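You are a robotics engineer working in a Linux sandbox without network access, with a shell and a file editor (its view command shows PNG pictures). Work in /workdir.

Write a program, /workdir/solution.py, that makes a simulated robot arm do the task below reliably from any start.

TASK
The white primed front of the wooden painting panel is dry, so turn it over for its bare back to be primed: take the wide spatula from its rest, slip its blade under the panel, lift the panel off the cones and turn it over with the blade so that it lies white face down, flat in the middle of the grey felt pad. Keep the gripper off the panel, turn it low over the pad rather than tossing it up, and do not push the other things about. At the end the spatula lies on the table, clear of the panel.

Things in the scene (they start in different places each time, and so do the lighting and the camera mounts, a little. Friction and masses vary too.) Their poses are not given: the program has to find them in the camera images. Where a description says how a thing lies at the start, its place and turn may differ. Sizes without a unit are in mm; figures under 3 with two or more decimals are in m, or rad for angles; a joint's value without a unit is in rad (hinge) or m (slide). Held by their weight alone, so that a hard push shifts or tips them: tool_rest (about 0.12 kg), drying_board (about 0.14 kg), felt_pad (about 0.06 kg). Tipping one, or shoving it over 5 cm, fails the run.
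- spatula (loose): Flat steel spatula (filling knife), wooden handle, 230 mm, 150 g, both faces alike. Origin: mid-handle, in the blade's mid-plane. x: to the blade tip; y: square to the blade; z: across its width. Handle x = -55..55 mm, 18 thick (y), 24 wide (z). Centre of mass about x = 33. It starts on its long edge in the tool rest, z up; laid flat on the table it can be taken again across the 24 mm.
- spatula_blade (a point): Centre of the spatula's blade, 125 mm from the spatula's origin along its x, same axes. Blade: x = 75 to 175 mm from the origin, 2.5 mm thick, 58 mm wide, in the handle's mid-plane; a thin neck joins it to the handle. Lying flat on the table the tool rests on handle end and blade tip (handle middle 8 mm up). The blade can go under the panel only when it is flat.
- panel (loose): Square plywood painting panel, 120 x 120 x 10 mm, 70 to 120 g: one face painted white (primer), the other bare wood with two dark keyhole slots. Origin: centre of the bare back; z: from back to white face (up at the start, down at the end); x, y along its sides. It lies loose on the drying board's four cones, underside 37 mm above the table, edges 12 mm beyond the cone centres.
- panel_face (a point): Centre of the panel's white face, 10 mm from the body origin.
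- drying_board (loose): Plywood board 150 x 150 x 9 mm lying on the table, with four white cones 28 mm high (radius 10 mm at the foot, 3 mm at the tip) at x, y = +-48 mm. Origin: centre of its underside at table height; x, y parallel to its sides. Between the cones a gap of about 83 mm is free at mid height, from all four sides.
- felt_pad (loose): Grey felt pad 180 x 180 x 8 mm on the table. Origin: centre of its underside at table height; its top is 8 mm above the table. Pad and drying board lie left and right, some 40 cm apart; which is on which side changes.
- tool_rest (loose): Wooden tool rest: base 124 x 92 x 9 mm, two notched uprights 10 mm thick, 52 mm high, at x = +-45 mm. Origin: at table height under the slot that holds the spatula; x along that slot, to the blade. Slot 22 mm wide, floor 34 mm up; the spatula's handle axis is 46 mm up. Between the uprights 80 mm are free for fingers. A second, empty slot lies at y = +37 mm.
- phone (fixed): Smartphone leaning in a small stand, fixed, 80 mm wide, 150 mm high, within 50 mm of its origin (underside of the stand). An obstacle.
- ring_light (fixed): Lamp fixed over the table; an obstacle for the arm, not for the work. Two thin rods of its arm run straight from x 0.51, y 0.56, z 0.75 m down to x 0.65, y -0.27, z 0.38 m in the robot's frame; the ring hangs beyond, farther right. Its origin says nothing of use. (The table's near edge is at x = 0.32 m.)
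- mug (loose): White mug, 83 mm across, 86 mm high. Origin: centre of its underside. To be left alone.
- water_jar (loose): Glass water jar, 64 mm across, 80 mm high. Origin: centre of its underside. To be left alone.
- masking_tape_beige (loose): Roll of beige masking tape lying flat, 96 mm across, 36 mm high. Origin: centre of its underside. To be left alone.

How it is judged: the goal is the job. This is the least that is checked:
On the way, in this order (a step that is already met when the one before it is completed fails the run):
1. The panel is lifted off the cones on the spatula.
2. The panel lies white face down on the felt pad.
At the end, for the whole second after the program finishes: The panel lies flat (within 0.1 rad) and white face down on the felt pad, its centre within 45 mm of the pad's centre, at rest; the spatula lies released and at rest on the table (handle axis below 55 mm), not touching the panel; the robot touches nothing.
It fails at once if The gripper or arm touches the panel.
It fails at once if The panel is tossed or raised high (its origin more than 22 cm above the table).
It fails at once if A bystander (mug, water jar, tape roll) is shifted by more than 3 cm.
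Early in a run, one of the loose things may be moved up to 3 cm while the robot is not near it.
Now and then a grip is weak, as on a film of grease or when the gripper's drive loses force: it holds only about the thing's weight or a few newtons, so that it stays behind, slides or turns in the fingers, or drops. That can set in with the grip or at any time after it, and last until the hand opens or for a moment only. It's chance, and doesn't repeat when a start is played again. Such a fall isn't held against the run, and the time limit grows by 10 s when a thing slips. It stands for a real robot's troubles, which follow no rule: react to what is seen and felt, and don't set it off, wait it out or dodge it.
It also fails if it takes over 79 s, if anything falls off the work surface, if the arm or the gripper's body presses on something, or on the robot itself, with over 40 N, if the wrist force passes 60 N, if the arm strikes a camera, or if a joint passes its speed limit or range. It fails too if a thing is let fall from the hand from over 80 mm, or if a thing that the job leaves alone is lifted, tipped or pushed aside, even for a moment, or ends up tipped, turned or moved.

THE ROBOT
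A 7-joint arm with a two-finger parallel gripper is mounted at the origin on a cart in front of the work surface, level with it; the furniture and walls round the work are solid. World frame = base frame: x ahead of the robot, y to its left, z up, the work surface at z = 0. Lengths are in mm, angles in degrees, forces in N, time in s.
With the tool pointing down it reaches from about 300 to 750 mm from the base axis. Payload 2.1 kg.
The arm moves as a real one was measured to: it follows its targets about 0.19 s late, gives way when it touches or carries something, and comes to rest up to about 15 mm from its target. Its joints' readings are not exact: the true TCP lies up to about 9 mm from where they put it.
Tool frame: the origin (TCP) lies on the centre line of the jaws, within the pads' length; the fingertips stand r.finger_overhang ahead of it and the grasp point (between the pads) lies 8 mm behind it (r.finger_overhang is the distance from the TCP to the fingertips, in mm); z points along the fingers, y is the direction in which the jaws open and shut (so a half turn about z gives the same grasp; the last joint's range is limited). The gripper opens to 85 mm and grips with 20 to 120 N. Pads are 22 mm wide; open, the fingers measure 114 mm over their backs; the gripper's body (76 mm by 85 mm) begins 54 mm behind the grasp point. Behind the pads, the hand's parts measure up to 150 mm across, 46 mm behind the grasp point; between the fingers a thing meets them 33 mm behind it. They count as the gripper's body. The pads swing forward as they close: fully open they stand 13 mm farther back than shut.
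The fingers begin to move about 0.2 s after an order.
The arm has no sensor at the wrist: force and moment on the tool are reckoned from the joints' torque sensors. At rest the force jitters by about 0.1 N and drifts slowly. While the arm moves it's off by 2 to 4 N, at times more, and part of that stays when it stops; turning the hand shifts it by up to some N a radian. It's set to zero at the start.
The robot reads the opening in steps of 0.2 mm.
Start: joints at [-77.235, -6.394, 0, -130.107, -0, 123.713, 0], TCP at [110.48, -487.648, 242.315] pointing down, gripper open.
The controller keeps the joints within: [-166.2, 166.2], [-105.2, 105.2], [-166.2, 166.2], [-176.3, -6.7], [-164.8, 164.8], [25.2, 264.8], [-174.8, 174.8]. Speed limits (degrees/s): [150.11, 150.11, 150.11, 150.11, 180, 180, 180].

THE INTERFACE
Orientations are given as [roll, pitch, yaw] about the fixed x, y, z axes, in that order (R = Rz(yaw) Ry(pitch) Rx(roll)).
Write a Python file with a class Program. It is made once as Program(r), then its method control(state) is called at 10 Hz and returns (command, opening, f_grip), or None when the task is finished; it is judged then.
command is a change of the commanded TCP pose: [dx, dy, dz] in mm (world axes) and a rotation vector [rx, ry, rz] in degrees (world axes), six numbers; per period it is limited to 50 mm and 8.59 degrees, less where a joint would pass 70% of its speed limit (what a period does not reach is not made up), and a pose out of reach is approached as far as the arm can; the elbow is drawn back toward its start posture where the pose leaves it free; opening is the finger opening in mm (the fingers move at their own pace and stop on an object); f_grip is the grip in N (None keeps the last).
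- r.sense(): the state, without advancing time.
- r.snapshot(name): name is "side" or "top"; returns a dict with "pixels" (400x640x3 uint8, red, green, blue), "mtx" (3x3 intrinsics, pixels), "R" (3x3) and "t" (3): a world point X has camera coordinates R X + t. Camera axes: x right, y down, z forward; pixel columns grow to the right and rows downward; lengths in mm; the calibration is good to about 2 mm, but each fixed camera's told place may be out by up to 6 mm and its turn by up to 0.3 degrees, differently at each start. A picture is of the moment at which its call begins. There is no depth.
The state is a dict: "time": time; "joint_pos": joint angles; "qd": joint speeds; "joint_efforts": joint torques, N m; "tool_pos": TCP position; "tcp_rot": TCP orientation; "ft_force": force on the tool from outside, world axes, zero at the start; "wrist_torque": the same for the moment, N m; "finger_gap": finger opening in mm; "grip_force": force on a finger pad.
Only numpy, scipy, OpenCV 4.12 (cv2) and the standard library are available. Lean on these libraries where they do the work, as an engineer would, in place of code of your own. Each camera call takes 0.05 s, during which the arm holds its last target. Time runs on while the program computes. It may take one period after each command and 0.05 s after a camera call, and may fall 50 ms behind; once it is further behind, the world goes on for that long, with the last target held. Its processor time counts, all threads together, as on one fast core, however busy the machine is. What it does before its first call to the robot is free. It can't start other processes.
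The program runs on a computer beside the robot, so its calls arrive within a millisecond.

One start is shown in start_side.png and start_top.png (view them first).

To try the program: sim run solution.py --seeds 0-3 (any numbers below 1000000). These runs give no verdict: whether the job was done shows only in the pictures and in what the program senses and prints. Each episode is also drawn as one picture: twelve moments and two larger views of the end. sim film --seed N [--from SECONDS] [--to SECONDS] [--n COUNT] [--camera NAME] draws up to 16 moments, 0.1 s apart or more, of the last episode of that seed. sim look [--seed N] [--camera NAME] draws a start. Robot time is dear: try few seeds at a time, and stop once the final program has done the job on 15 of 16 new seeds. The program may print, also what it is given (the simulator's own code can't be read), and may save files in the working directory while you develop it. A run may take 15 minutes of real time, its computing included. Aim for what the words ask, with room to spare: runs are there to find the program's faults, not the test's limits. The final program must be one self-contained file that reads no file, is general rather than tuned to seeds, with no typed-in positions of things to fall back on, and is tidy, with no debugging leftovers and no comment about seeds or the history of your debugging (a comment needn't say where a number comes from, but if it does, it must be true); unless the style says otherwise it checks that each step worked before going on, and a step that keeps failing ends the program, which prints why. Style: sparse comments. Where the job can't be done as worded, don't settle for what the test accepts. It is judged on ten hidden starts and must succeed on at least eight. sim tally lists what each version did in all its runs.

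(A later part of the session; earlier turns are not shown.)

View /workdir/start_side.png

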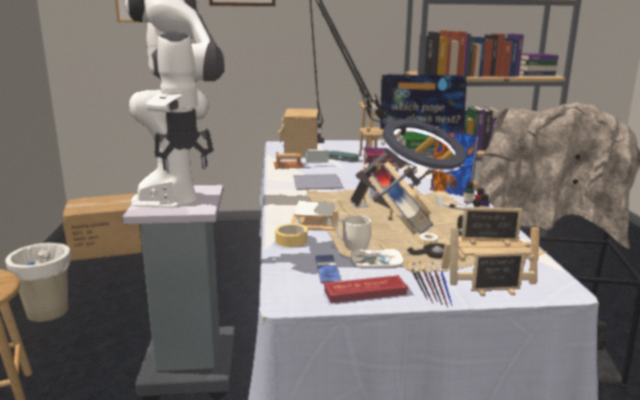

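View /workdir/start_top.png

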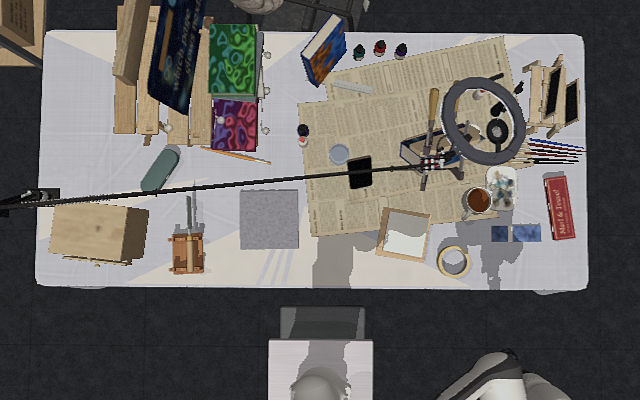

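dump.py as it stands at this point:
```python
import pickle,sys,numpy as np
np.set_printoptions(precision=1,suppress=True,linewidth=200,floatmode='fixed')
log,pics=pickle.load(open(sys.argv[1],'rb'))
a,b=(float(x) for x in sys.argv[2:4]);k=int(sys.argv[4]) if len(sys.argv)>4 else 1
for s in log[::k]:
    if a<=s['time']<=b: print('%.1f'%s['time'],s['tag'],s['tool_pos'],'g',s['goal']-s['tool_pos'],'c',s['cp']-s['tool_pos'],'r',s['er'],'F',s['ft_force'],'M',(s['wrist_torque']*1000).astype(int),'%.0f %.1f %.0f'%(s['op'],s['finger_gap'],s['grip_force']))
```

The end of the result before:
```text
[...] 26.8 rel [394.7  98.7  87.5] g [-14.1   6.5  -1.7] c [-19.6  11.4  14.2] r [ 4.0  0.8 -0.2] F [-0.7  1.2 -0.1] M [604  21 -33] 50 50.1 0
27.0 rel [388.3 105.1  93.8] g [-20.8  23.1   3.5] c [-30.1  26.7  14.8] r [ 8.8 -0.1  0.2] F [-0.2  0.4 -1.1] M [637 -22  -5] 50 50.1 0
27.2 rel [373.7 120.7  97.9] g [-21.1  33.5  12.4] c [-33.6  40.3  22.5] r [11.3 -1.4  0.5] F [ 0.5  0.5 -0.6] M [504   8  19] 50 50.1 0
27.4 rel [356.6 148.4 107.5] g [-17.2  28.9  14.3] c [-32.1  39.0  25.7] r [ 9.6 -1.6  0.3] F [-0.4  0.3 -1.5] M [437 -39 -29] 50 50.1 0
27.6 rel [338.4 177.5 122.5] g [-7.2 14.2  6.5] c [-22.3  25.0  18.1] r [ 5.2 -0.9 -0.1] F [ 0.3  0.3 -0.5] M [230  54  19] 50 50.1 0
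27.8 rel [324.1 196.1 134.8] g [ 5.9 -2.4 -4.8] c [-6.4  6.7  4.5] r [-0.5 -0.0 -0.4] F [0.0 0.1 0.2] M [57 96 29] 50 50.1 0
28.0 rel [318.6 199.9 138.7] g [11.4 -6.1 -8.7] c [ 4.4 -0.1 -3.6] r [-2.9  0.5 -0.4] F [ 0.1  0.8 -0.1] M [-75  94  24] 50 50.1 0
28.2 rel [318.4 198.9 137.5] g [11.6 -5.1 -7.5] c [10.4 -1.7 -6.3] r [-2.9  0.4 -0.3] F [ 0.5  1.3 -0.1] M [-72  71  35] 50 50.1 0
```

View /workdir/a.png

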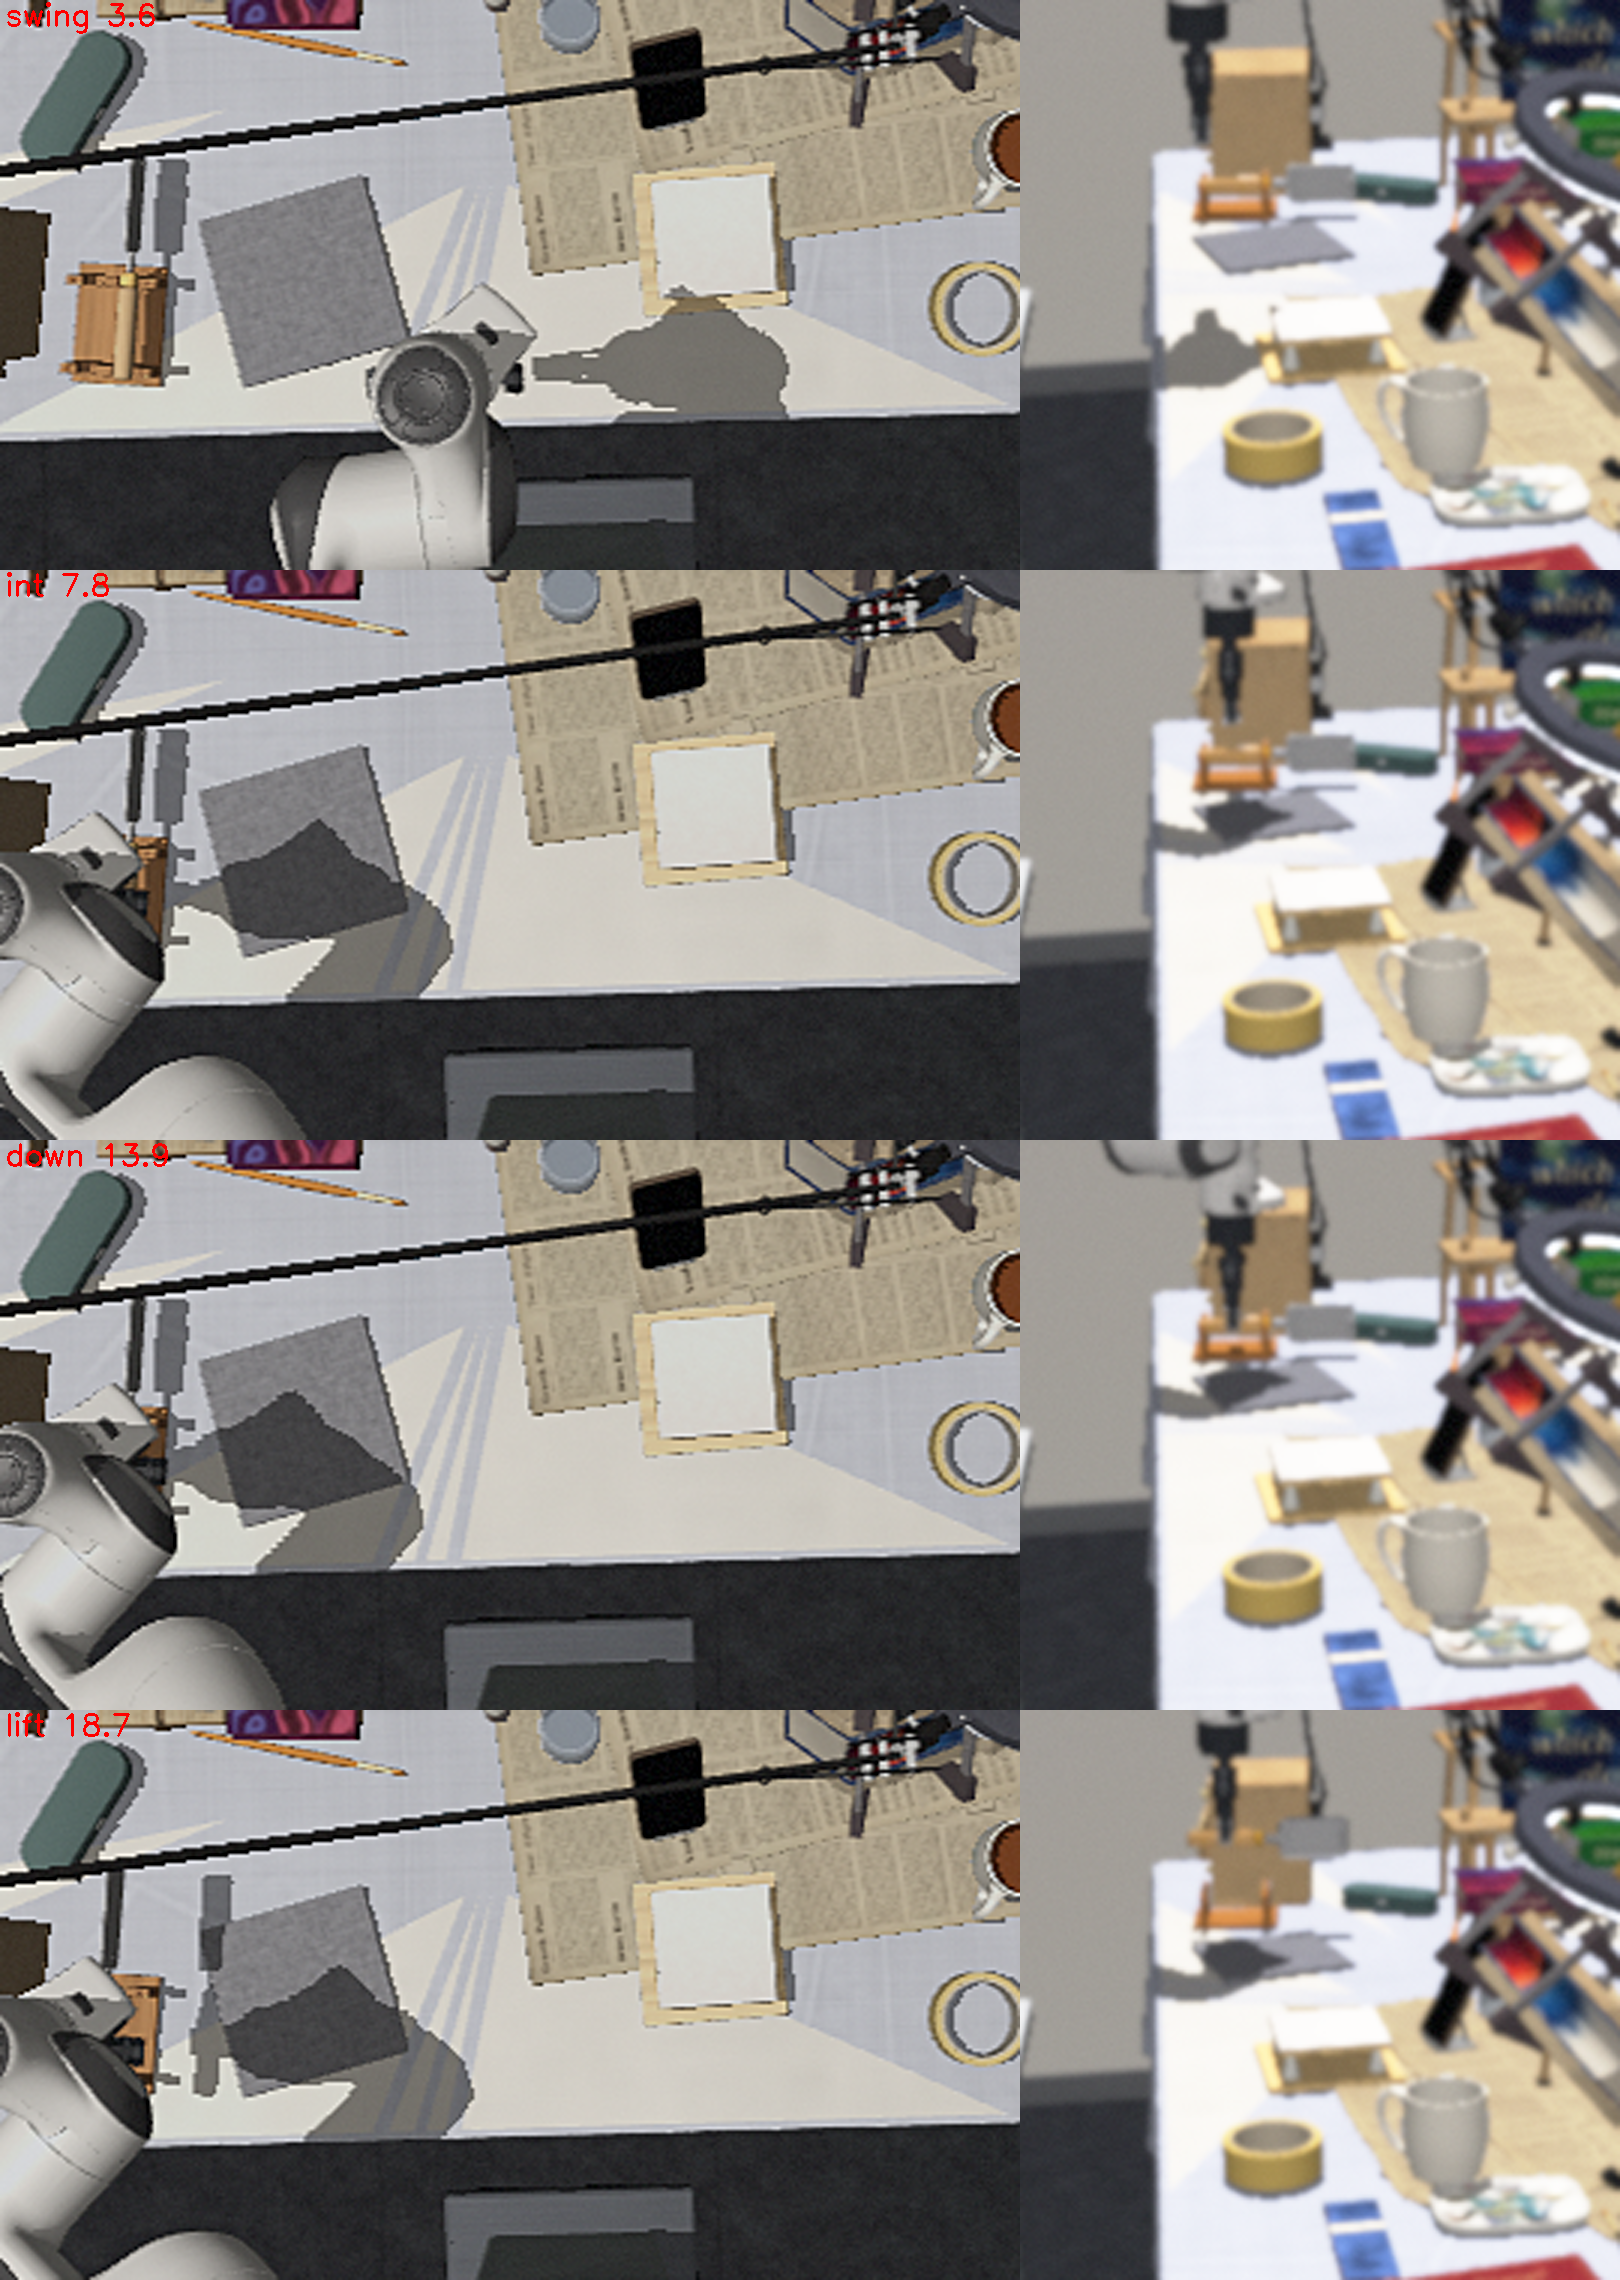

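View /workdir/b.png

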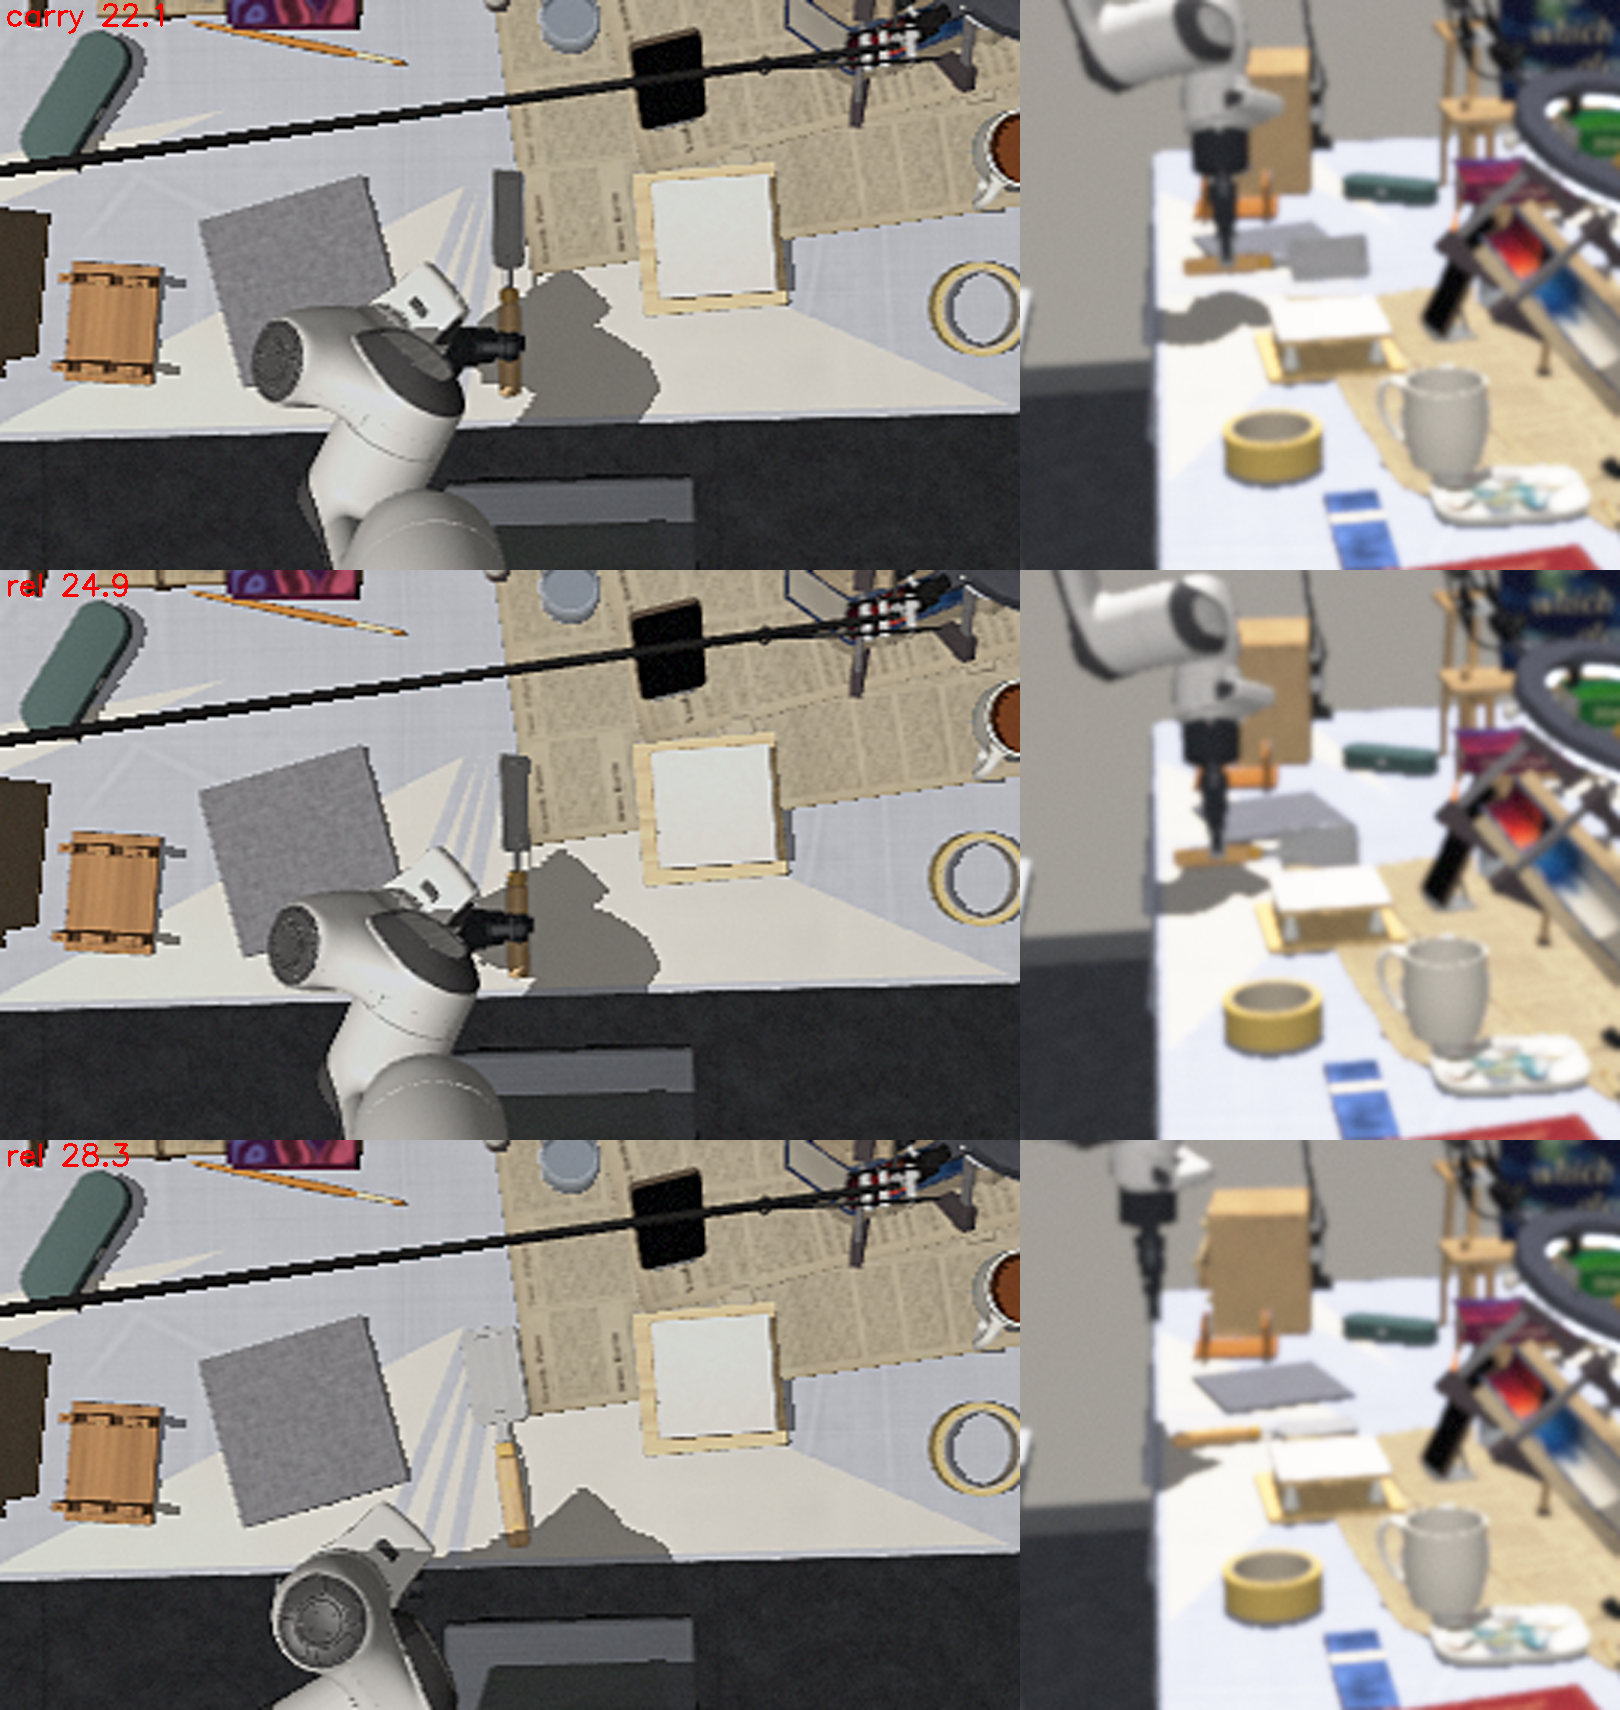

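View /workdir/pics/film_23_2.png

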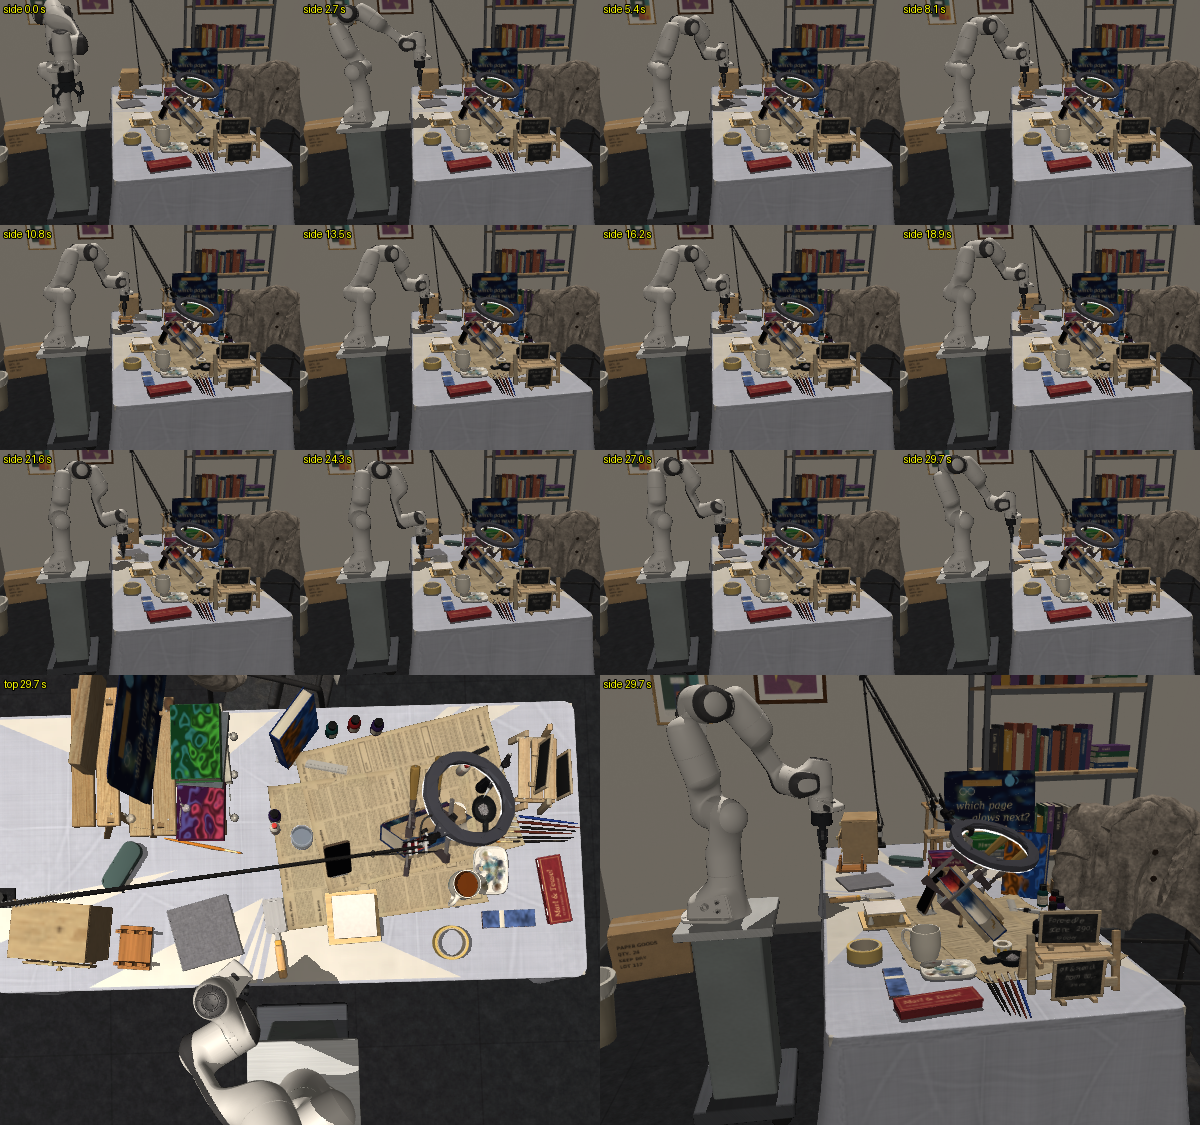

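```bash
cd /workdir; cp data/exp.pkl data/exp1.pkl; cat > fk.py <<'E'
import numpy as np
DH=[(0,333,0),(0,0,-90),(0,316,90),(82.5,0,90),(-82.5,384,-90),(0,0,90),(88,0,90)]
def frames(q):
    T=np.eye(4);out=[]
    for (a,d,al),t in zip(DH,np.radians(q)):
        al=np.radians(al);c,s,ca,sa=np.cos(t),np.sin(t),np.cos(al),np.sin(al)
        T=T@np.array([[c,-s,0,a],[s*ca,c*ca,-sa,-d*sa],[s*sa,c*sa,ca,d*ca],[0,0,0,1]]);out.append(T)
    return out
def jac(q,p):
    return np.array([np.r_[np.cross(T[:3,2],p-T[:3,3]),T[:3,2]] for T in frames(q)]).T
E
python3 - <<'E'
import pickle,numpy as np
from fk import *
from scipy.optimize import nnls
np.set_printoptions(precision=2,suppress=True,linewidth=200)
log,pics=pickle.load(open('data/exp1.pkl','rb'))
for i in (0,100,220):
    s=log[i];T=frames(s['joint_pos'])[-1];print(T[:3,:3].T@(s['tool_pos']-T[:3,3]),s['joint_pos'])
t=np.array([s['time'] for s in log]);cp=np.array([s['cp'] for s in log]);p=np.array([s['tool_pos'] for s in log])
ti=np.r_[t[1:],t[-1]+.1]
taus=np.arange(0,.8,.1)
A=np.stack([np.stack([np.interp(t-tau,ti,cp[:,j]) for j in range(3)],1) for tau in taus],-1)
m=(t>.5)&~((t>10)&(t<12))
w=np.linalg.lstsq((A[m]-p[m][...,None]).reshape(-1,len(taus))[:,1:]-(A[m]-p[m][...,None]).reshape(-1,len(taus))[:,:1],-(A[m][...,0]-p[m]).ravel(),rcond=None)[0]
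w=np.r_[1-w.sum(),w];print(w,(w*taus).sum(),(A@w-p)[m].std(0))
w=nnls(np.vstack([(A[m]-p[m][...,None]).reshape(-1,len(taus)),1e5*np.ones(len(taus))]),np.r_[np.zeros(m.sum()*3),1e5])[0];print(w,(w*taus).sum(),(A@w-p)[m].std(0))
print(np.diff(t)[:40])
E
```

```text
[  0.   -0.  269.4] [ -77.23   -6.29    0.   -130.14   -0.    123.72    0.  ]
[ -0.   -0.  269.4] [  42.53   27.32    3.7  -111.91   -2.83  137.63   52.84]
[  0.   -0.  269.4] [  21.02    7.91   -0.34 -146.28  -42.89  133.12   57.05]
[ 0.02  0.24  0.3   0.4   0.1   0.14 -0.22  0.02] 0.19195753805033716 [5.48 3.46 3.98]
[0.   0.03 0.97 0.   0.   0.   0.   0.  ] 0.19687602426679476 [5.56 3.59 4.02]
[0.28 0.1  0.1  0.1  0.1  0.1  0.1  0.1  0.1  0.1  0.1  0.1  0.1  0.1  0.1  0.1  0.1  0.1  0.1  0.1  0.1  0.1  0.1  0.1  0.1  0.1  0.1  0.1  0.1  0.1  0.1  0.1  0.1  0.1  0.2  0.1  0.1  0.1  0.1
 0.1 ]
```

```bash
cd /workdir; cat > idn.py <<'E'
import pickle,numpy as np,sys
from fk import *
np.set_printoptions(precision=3,suppress=True,linewidth=200)
log,pics=pickle.load(open('data/exp1.pkl','rb'))
log=[s for s in log if s['time']<6.25 or 7.9<s['time']<10.1]+[s for s in log if s['time']>11.5]
from scipy.spatial.transform import Rotation as Rot
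L=pickle.load(open('data/exp1.pkl','rb'))[0]
t=np.array([s['time'] for s in L]);q=np.array([s['joint_pos'] for s in L]);qd=np.gradient(q,t,axis=0);qdd=np.gradient(qd,t,axis=0)
# hysteresis state
for wdt in (.02,.05,.1,.2,.4):
  h=np.zeros(7);A=[];b=[]
  for i in range(1,len(L)):
    h=np.clip(h+(q[i]-q[i-1])/wdt,-1,1)
    if 10<t[i]<11.4 or 15.3<t[i]<17.6 or 24.3<t[i]<25.2: continue
    J=jac(q[i],L[i]['tool_pos'])[:3]*np.pi/180
    A.append(np.hstack([J*qd[i],J*h,J*qdd[i],J]));b.append(L[i-1]['cp']-L[i]['tool_pos'])
  A=np.vstack(A);b=np.concatenate(b)
  pr=np.r_[np.full(7,.2),np.zeros(21)]
  x=pr+np.linalg.solve(A.T@A+3*np.eye(28),A.T@(b-A@pr));print(wdt,(A@x-b).std());print(x.reshape(4,7))
E
python3 idn.py
```

```text
0.02 3.5221179817318853
[[ 0.156  0.242  0.145  0.242  0.222  0.199  0.2  ]
 [-0.177 -0.015  0.273 -0.019  0.037  0.311  0.   ]
 [ 0.022  0.027  0.013  0.026 -0.01   0.018  0.   ]
 [-1.021 -0.133  1.586  0.418  0.223 -0.905  0.   ]]
0.05 3.531360868182774
[[ 0.157  0.243  0.147  0.243  0.227  0.201  0.2  ]
 [-0.199 -0.036  0.245 -0.031 -0.038  0.272  0.   ]
 [ 0.022  0.027  0.013  0.026 -0.009  0.018  0.   ]
 [-1.029 -0.108  1.598  0.455  0.244 -0.946  0.   ]]
0.1 3.5291778295131193
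[[ 0.157  0.244  0.148  0.244  0.23   0.2    0.2  ]
 [-0.214 -0.048  0.228 -0.046 -0.071  0.267  0.   ]
 [ 0.022  0.027  0.013  0.026 -0.009  0.019  0.   ]
 [-1.066 -0.096  1.634  0.471  0.26  -0.966 -0.   ]]
0.2 3.5234147899605603
[[ 0.159  0.244  0.151  0.244  0.234  0.2    0.2  ]
 [-0.271 -0.063  0.189 -0.065 -0.124  0.243 -0.   ]
 [ 0.022  0.028  0.013  0.026 -0.009  0.019  0.   ]
 [-1.118 -0.078  1.701  0.494  0.291 -0.992 -0.   ]]
0.4 3.495202696922955
[[ 0.159  0.247  0.156  0.245  0.242  0.199  0.2  ]
 [-0.325 -0.106  0.141 -0.096 -0.227  0.228 -0.   ]
 [ 0.021  0.027  0.013  0.026 -0.008  0.02   0.   ]
 [-1.168 -0.02   1.765  0.561  0.324 -1.078 -0.   ]]
```

```bash
cd /workdir; cat > mot.py <<'E'


def find_fingertips(view, pos, rot):
    """How far the shut, rolled fingers appear from where the arm puts them."""
    tip = pos + rot.apply([0, 0, 11])
    bar = [((-11, -22, 0), (-11, -2, 0), (-1, 0, 0)), ((11, -22, 0), (11, -2, 0), (1, 0, 0)),
           ((-11, 0, 0), (11, 0, 0), (0, 1, 0))]
    corner = tip + rot.apply([0, -7, 0])
    lifted = [(np.add(a, (0, 0, corner[2])), np.add(b, (0, 0, corner[2])), n) for a, b, n in bar]
    pose, score = view.fit(lifted, darker, (*corner[:2], 0), (21, 21, 0), (3, 3, 1e-3))
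    return pose[:2] - corner[:2], score


def darker(inside, outside):
    return soft(outside[..., 0] - inside[..., 0], 50)


FLAT_HANDLE = box(-55, 55, -12, 12, 12)
FLAT_BLADE = box(75, 175, -29, 29, 4)


def find_flat(view, guess):
    pose, score = view.fit(FLAT_HANDLE, woodier, guess, (30, 45, 24), (5, 3, 3))
    return pose, score


def attitude(yaw, pitch=0.0, roll=0.0):
    return Rot.from_euler("xyz", [roll, pitch, yaw], degrees=True)


DOWN = attitude(0, 0, 180)
LAG, GRIP = 0.2, 100
GRASP_X, SEAT_X, LANE_Z, CARRY_Z, FLAT_PITCH = 10, 132, 22, 54, 1.9


def ease(u):
    u = np.clip(u, 0, 1)
    return u * u * (3 - 2 * u)


class Program:
    def __init__(self, r):
        self.r = r
        self.read(r.sense())
        self.pos, self.rot = self.p, self.R
        self.trail = [(self.t, self.pos, self.rot)]
        self.offset = np.zeros(3)
        self.opening, self.grip = 0, 20
        self.held = None
        self.tag = ''
        self.job = self.run()

    def read(self, state):
        self.t, self.p = state["time"], np.array(state["tool_pos"])
        self.R = Rot.from_euler("xyz", state["tcp_rot"], degrees=True)
        self.force, self.gap = np.array(state["ft_force"]), state["finger_gap"]

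    def control(self, state):
        self.read(state)
        self.trail = self.trail[-7:] + [(self.t, self.pos, self.rot)]
        times, places, rots = zip(*self.trail)
        errors = np.hstack([np.array(places) - self.p, (Rot.concatenate(rots) * self.R.inv()).as_rotvec(degrees=True)])
        self.error = np.array([np.interp(self.t - LAG, times, e) for e in errors.T])
        speed = np.linalg.norm(places[-1] - places[max(-4, -len(places))]) / 0.3
        pos, rot = self.pos, self.rot
        try:
            next(self.job)
        except StopIteration:
            return None
        step = np.r_[self.pos - pos, (self.rot * rot.inv()).as_rotvec(degrees=True)]
        return step + np.interp(speed, (50, 200), (0.22, 0.03)) * self.error, self.opening, self.grip

    def look(self, name="top"):
        return View(self.r.snapshot(name))

    def wait(self, seconds):
        for _ in range(round(seconds * 10)):
            yield

    def settle(self, within=2.0, seconds=1.5):
        yield from self.wait(0.2)
        for _ in range(round(seconds * 10)):
            if np.linalg.norm(self.pos - self.p) < within and (self.rot * self.R.inv()).magnitude() < within * 0.005:
                return
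            yield

    def follow(self, path, seconds):
        steps = int(np.ceil(seconds * 10))
        for i in range(1, steps + 1):
            pos, self.rot = path(i / steps)
            self.pos = pos + self.offset
            if self.held is not None and i % 4 == 0:
                self.look("side"); self.look("top")
            yield

    def move(self, pos, rot, seconds, bend=None):
        p0, r0, p1 = self.pos - self.offset, self.rot, np.array(pos, float)
        mid = (p0 + p1) / 2 if bend is None else np.array(bend, float)
        turn = (rot * r0.inv()).as_rotvec()

        def path(u):
            u = ease(u)
            return (1 - u) ** 2 * p0 + 2 * u * (1 - u) * mid + u * u * p1, Rot.from_rotvec(u * turn) * r0
        yield from self.follow(path, seconds)

    def here(self):
        return self.pos - self.offset

    def descend(self, floor, push=3.5, speed=22):
        """Go down until something pushes back; False if the floor is reached first."""
        free = [self.force[2]]
        while self.here()[2] > floor:
            self.pos = self.pos - (0, 0, speed / 10)
            yield
            if self.force[2] - np.median(free) > push:
                self.pos = np.append(self.pos[:2], self.p[2])
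                return True
            free.append(self.force[2])
        return False

    def tool(self, point, rot, x=SEAT_X):
        """The hand pose that puts the spatula's axis point x at point."""
        at, turn = self.held
        return point + rot.apply(at - (x, 0, 0)), rot * turn

    def run(self):
        view = self.look()
        self.pad, self.panel = find_pad(view)[0], find_panel(view)[0]
        self.board = find_board(view, self.panel)[0]
        print('start', find_rest(view)[0], self.pad, self.panel, self.board)
        side = np.sign(self.pad[1] - self.board[1])
        self.tag = 'swing'
        yield from self.move((400, 40, 140), attitude(0, 0, 45) * DOWN, 2.4, (420, -380, 240))
        yield from self.wait(0.2)
        view = self.look()
        shift, score = find_fingertips(view, self.p, self.R)
        self.offset[:2] = -shift
        rest = find_rest(view)[0]
        print('tips', shift, score, rest)
        self.look('side')
        self.tag = 'rest'; self.opening = 60
        grasp = place(rest, (GRASP_X, 0, 46))[0].astype(float)
        yield from self.move(grasp + (0, 0, 45), attitude(rest[2]) * DOWN, 1.7, (grasp + (0, -60, 100)))
        yield from self.settle(3, 0.6)
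        self.look(); self.look('side')
        yield from self.move(grasp, self.rot, 1.0)
        yield from self.settle()
        self.tag = 'close1'
        for self.opening in range(44, 10, -3):
            yield
        self.opening, self.grip = 0, GRIP
        yield from self.wait(0.5)
        self.tag = 'lift1'
        yield from self.move(grasp + (0, 0, 35), self.rot, 0.7)
        yield from self.wait(0.2)
        self.look('side')
        lane = (self.pad[1] + self.board[1]) / 2 - side * 8
        self.tag = 'carry1'
        yield from self.move(grasp + (0, 0, 80), self.rot, 0.5)
        yield from self.move((405, lane, 110), DOWN, 1.5)
        self.tag = 'lay'
        yield from self.move((405, lane, 48), attitude(0, 0, -side * 28) * DOWN, 1.0)
        yield from self.settle(4, 0.5)
        print('lay', (yield from self.descend(20, 2.5)), self.p)
        self.pos = self.pos + (0, 0, 3)
        self.opening = 46
        yield from self.wait(0.6)
        self.tag = 'away'
        yield from self.move((335, lane + side * 110, 120), DOWN, 1.3, self.here() - self.rot.apply([0, 0, 100]))
        yield from self.wait(0.2)
        view = self.look(); self.look('side')
        flat, score = find_flat(view, (395, lane, 0))
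        self.panel = find_panel(view)[0]
        self.board = find_board(view, self.panel)[0]
        print('flat', flat, score, self.panel, self.board)
        self.tag = 'grasp2'
        grasp = place(flat, (GRASP_X, 0, 30))[0].astype(float)
        yield from self.move(grasp, attitude(flat[2]) * DOWN, 1.3, grasp + (0, 0, 70))
        yield from self.settle(3, 0.6)
        print('touch', (yield from self.descend(-10)), self.p)
        self.offset[2] = self.p[2] - 8.3
        self.pos = self.pos + (0, 0, 4)
        yield from self.wait(0.3)
        self.tag = 'close2'
        self.opening, self.grip = 0, 30
        yield from self.wait(0.5)
        self.grip = GRIP
        yield from self.wait(0.4)
        self.pos = self.p.copy()
        lying = attitude(self.R.as_euler("xyz", degrees=True)[2], FLAT_PITCH)
        at = lying.inv().apply(self.p - self.offset - (*flat[:2], 7.2))
        self.held = (at * (1, 0, 1), lying.inv() * self.R)
        print('held', at, self.gap)
        self.tag = 'approach'
        heading = self.board[2]
        ahead = attitude(heading).apply([1, 0, 0])
        centre = np.append(self.board[:2], LANE_Z)
        centre += ahead * (ahead[:2] @ (self.panel - self.board)[:2])

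        def lane_pose(back):
            tip = centre + ahead * (175 - SEAT_X - back)
            pitch = np.clip((305 - np.hypot(*(tip - 165 * ahead)[:2])) / 4.3, 0, 12)
            return self.tool(tip, attitude(heading, pitch), 175)
        pos, rot = lane_pose(122)
        yield from self.move(self.here() + (0, 0, 60), self.rot, 0.9)
        yield from self.move(pos + (0, 0, 45), rot, 1.8)
        yield from self.move(pos, rot, 0.9)
        yield from self.settle()
        view = self.look(); self.look('side')
        self.pad = view.fit(square(PAD_HALF, PAD_TOP), greyer, self.pad, (32, 32, 9))[0]
        print('pad', self.pad)
        self.tag = 'insert'
        yield from self.follow(lambda u: lane_pose(122 * (1 - ease(u))), 2.8)
        yield from self.settle()
        self.tag = 'lift'
        yield from self.move(self.here() + (0, 0, CARRY_Z - LANE_Z), self.rot, 1.2)
        yield from self.settle(3, 0.6)
        self.look(); self.look('side')
        self.tag = 'carry'
        yaw = -side * np.clip((self.pad[0] - 490) / 4, -12, 20)
        over = attitude(yaw).apply([0, side, 0])
        up = np.array([0, 0, 1.0])
        hinge = np.append(self.pad[:2], PAD_TOP) - 68 * over

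        def turning(roll, lean, reach, clear):
            rot = attitude(yaw, 0, -side * roll)
            edge = hinge + clear * up + attitude(yaw, 0, -side * lean).apply([0, -side * reach, -1.25])
            return self.tool(edge + rot.apply([0, -side * 29, 0]), rot)
        pos, rot = turning(0, 0, 31, 14)
        high = np.append(pos[:2], self.here()[2])
        yield from self.move(high, rot, 2.2, (min(high[0], self.here()[0]), (high[1] + self.here()[1]) / 2, high[2]))
        yield from self.move(pos, rot, 0.8)
        yield from self.settle(3, 0.6)
        self.tag = 'roll'
        yield from self.follow(lambda u: turning(60 * ease(u), 60 * ease(u), 31, 14 - 16 * ease(u / 0.4)), 2.6)
        self.tag = 'climb'
        yield from self.follow(lambda u: turning(60, 60 + 50 * ease((u - 0.3) / 0.7), 31 + 59 * ease(u / 0.55), -2), 2.8)
        yield from self.wait(0.5)
        self.tag = 'back'
        pos, rot = self.tool(np.array([395, lane, 30]), attitude(0, FLAT_PITCH), 0)
        yield from self.move(pos, rot, 2.0, pos + (0, 0, 110))
        view = self.look()
        print('result', view.fit(square(PANEL_HALF, 18), woodier, (*self.pad[:2], yaw), (60, 60, 21), (5, 5, 3)), self.pad)
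        self.held = None
        print('down', (yield from self.descend(9, 3)), self.p)
        self.opening = 50
        yield from self.wait(0.6)
        yield from self.move(self.here() + (0, 0, 90), self.rot, 0.9)
        yield from self.wait(0.3)
E
cat > dev.py <<'E'

np.set_printoptions(precision=1, suppress=True)
_Base = Program
class _R:
    def __init__(s, r, o): s.r, s.o, s.finger_overhang = r, o, r.finger_overhang
    def sense(s): return s.r.sense()
    def snapshot(s, n):
        st = s.r.sense(); d = s.r.snapshot(n); o = s.o
        o._pics.append(dict(name=n, shot=d, st=st, tag=getattr(o, 'tag', ''), held=o.held, offset=o.offset.copy())); return d
class Program(_Base):
    def __init__(s, r):
        s._log, s._pics = [], []; super().__init__(_R(r, s))
    def _save(s):
        import pickle, time
        fn = '/workdir/data/run%d.pkl' % time.time_ns(); pickle.dump((s._log, s._pics), open(fn, 'wb')); print(fn)
    def control(s, st):
        try: out = super().control(st)
        except Exception:
            import traceback; print(traceback.format_exc()); out = None
        s._log.append(dict(st, goal=s.pos.copy(), err=s.error.copy(), op=s.opening, tag=getattr(s, 'tag', '')))
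        if out is None or st['time'] > 88: s._save(); return None
        return out
E
cat > go.sh <<'E'
#!/bin/bash
sim run ${2:-exp.py} --seeds $1 > last.log; cat last.log
python3 - <<'P'
import re,os
for blk in re.split(r'(?m)^(?=seed \d+: )',open('last.log').read()):
    m=re.match(r'seed (\d+):',blk);f=re.search(r'/workdir/data/run\d+.pkl',blk)
    if m and f: os.rename(f[0],f'data/r{m[1]}.pkl')
P
E
chmod +x go.sh
cat > dump.py <<'E'
import pickle,sys,numpy as np
np.set_printoptions(precision=1,suppress=True,linewidth=200,floatmode='fixed')
log,pics=pickle.load(open('data/r%s.pkl'%sys.argv[1],'rb'))
a,b=(float(x) for x in sys.argv[2:4]);k=int(sys.argv[4]) if len(sys.argv)>4 else 1
for s in log[::k]:
    if a<=s['time']<=b: print('%.1f'%s['time'],s['tag'],s['tool_pos'],'e',s['err'],'F',s['ft_force'],'M',(s['wrist_torque']*1000).astype(int),'%.0f %.1f %.0f'%(s['op'],s['finger_gap'],s['grip_force']))
E
cat vis.py mot.py dev.py > exp.py; ./go.sh 4
```

```text
seed 4: stopped at 49.12 s: the program stopped with an error, or used up its computing time (49.12 s, 0.07 s of it while the program computed)
  peaks (forces smoothed over 0.04 s; joint_speed as a share of its limit): {'wrist_N': 12.11, 'joint_speed': 0.71}
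  printed:
    Traceback (most recent call last):
      File "/workdir/exp.py", line 403, in control
        if out is None or st['time'] > 88: s._save(); return None
                                           ~~~~~~~^^
      File "/workdir/exp.py", line 397, in _save
        fn = '/workdir/data/run%d.pkl' % time.time_ns(); pickle.dump((s._log, s._pics), open(fn, 'wb')); print(fn)
                                                         ~~~~~~~~~~~^^^^^^^^^^^^^^^^^^^^^^^^^^^^^^^^^^^
    OSError: [Errno 27] File too large
    start [393.1 442.8 -10.5] [ 465.  -167.     1.5] [501.5 235.5   5.2] [497.5 237.2   3.9]
    tips [-5.6  7.1] 0.5534652 [393.  442.8 -10.9]
    lay False [407.8  37.4  24.4]
    flat [395.   34.1  -4.5] 0.88971174 [501.5 235.5   5.2] [497.5 237.2   3.9]
    touch True [410.6  26.3   7.7]
    held [11.5  1.7  4.5] 21.734999999999996
    pad [ 482.5 -175.5    1.5]
    result (array([ 453.1, -206.1,    0. ]), np.float32(0.19822732)) [ 482.5 -175.5    1.5]
    down False [412.7  36.2  11.4]
seed 4 drawn, picture: /workdir/pics/film_24_4.png
1 run
```

View /workdir/pics/film_24_4.png

```bash
cd /workdir; ls -la data/run*; rm data/run*; sim film --seed 4 --from 28 --to 46 --n 16 --camera side;  sim film --seed 4 --from 22 --to 46 --n 16 --camera top
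```

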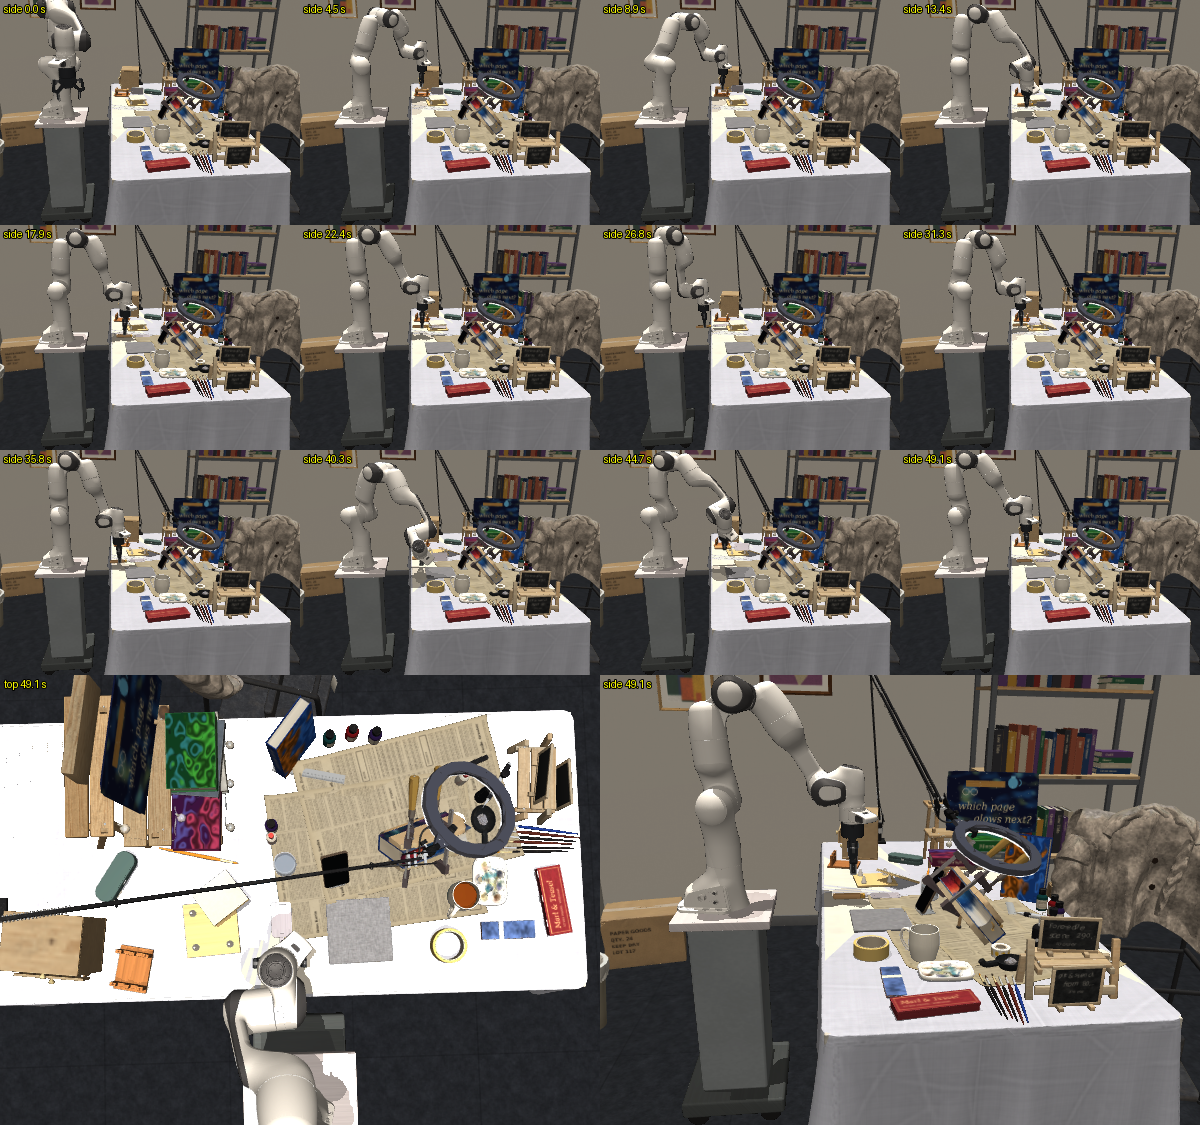

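```text
-rw-r--r-- 1 agent agent 67108864 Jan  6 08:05 data/run1799222725666594945.pkl
picture: /workdir/pics/part_0_4.png
picture: /workdir/pics/part_1_4.png
```

View /workdir/pics/part_0_4.png

View /workdir/pics/part_1_4.png

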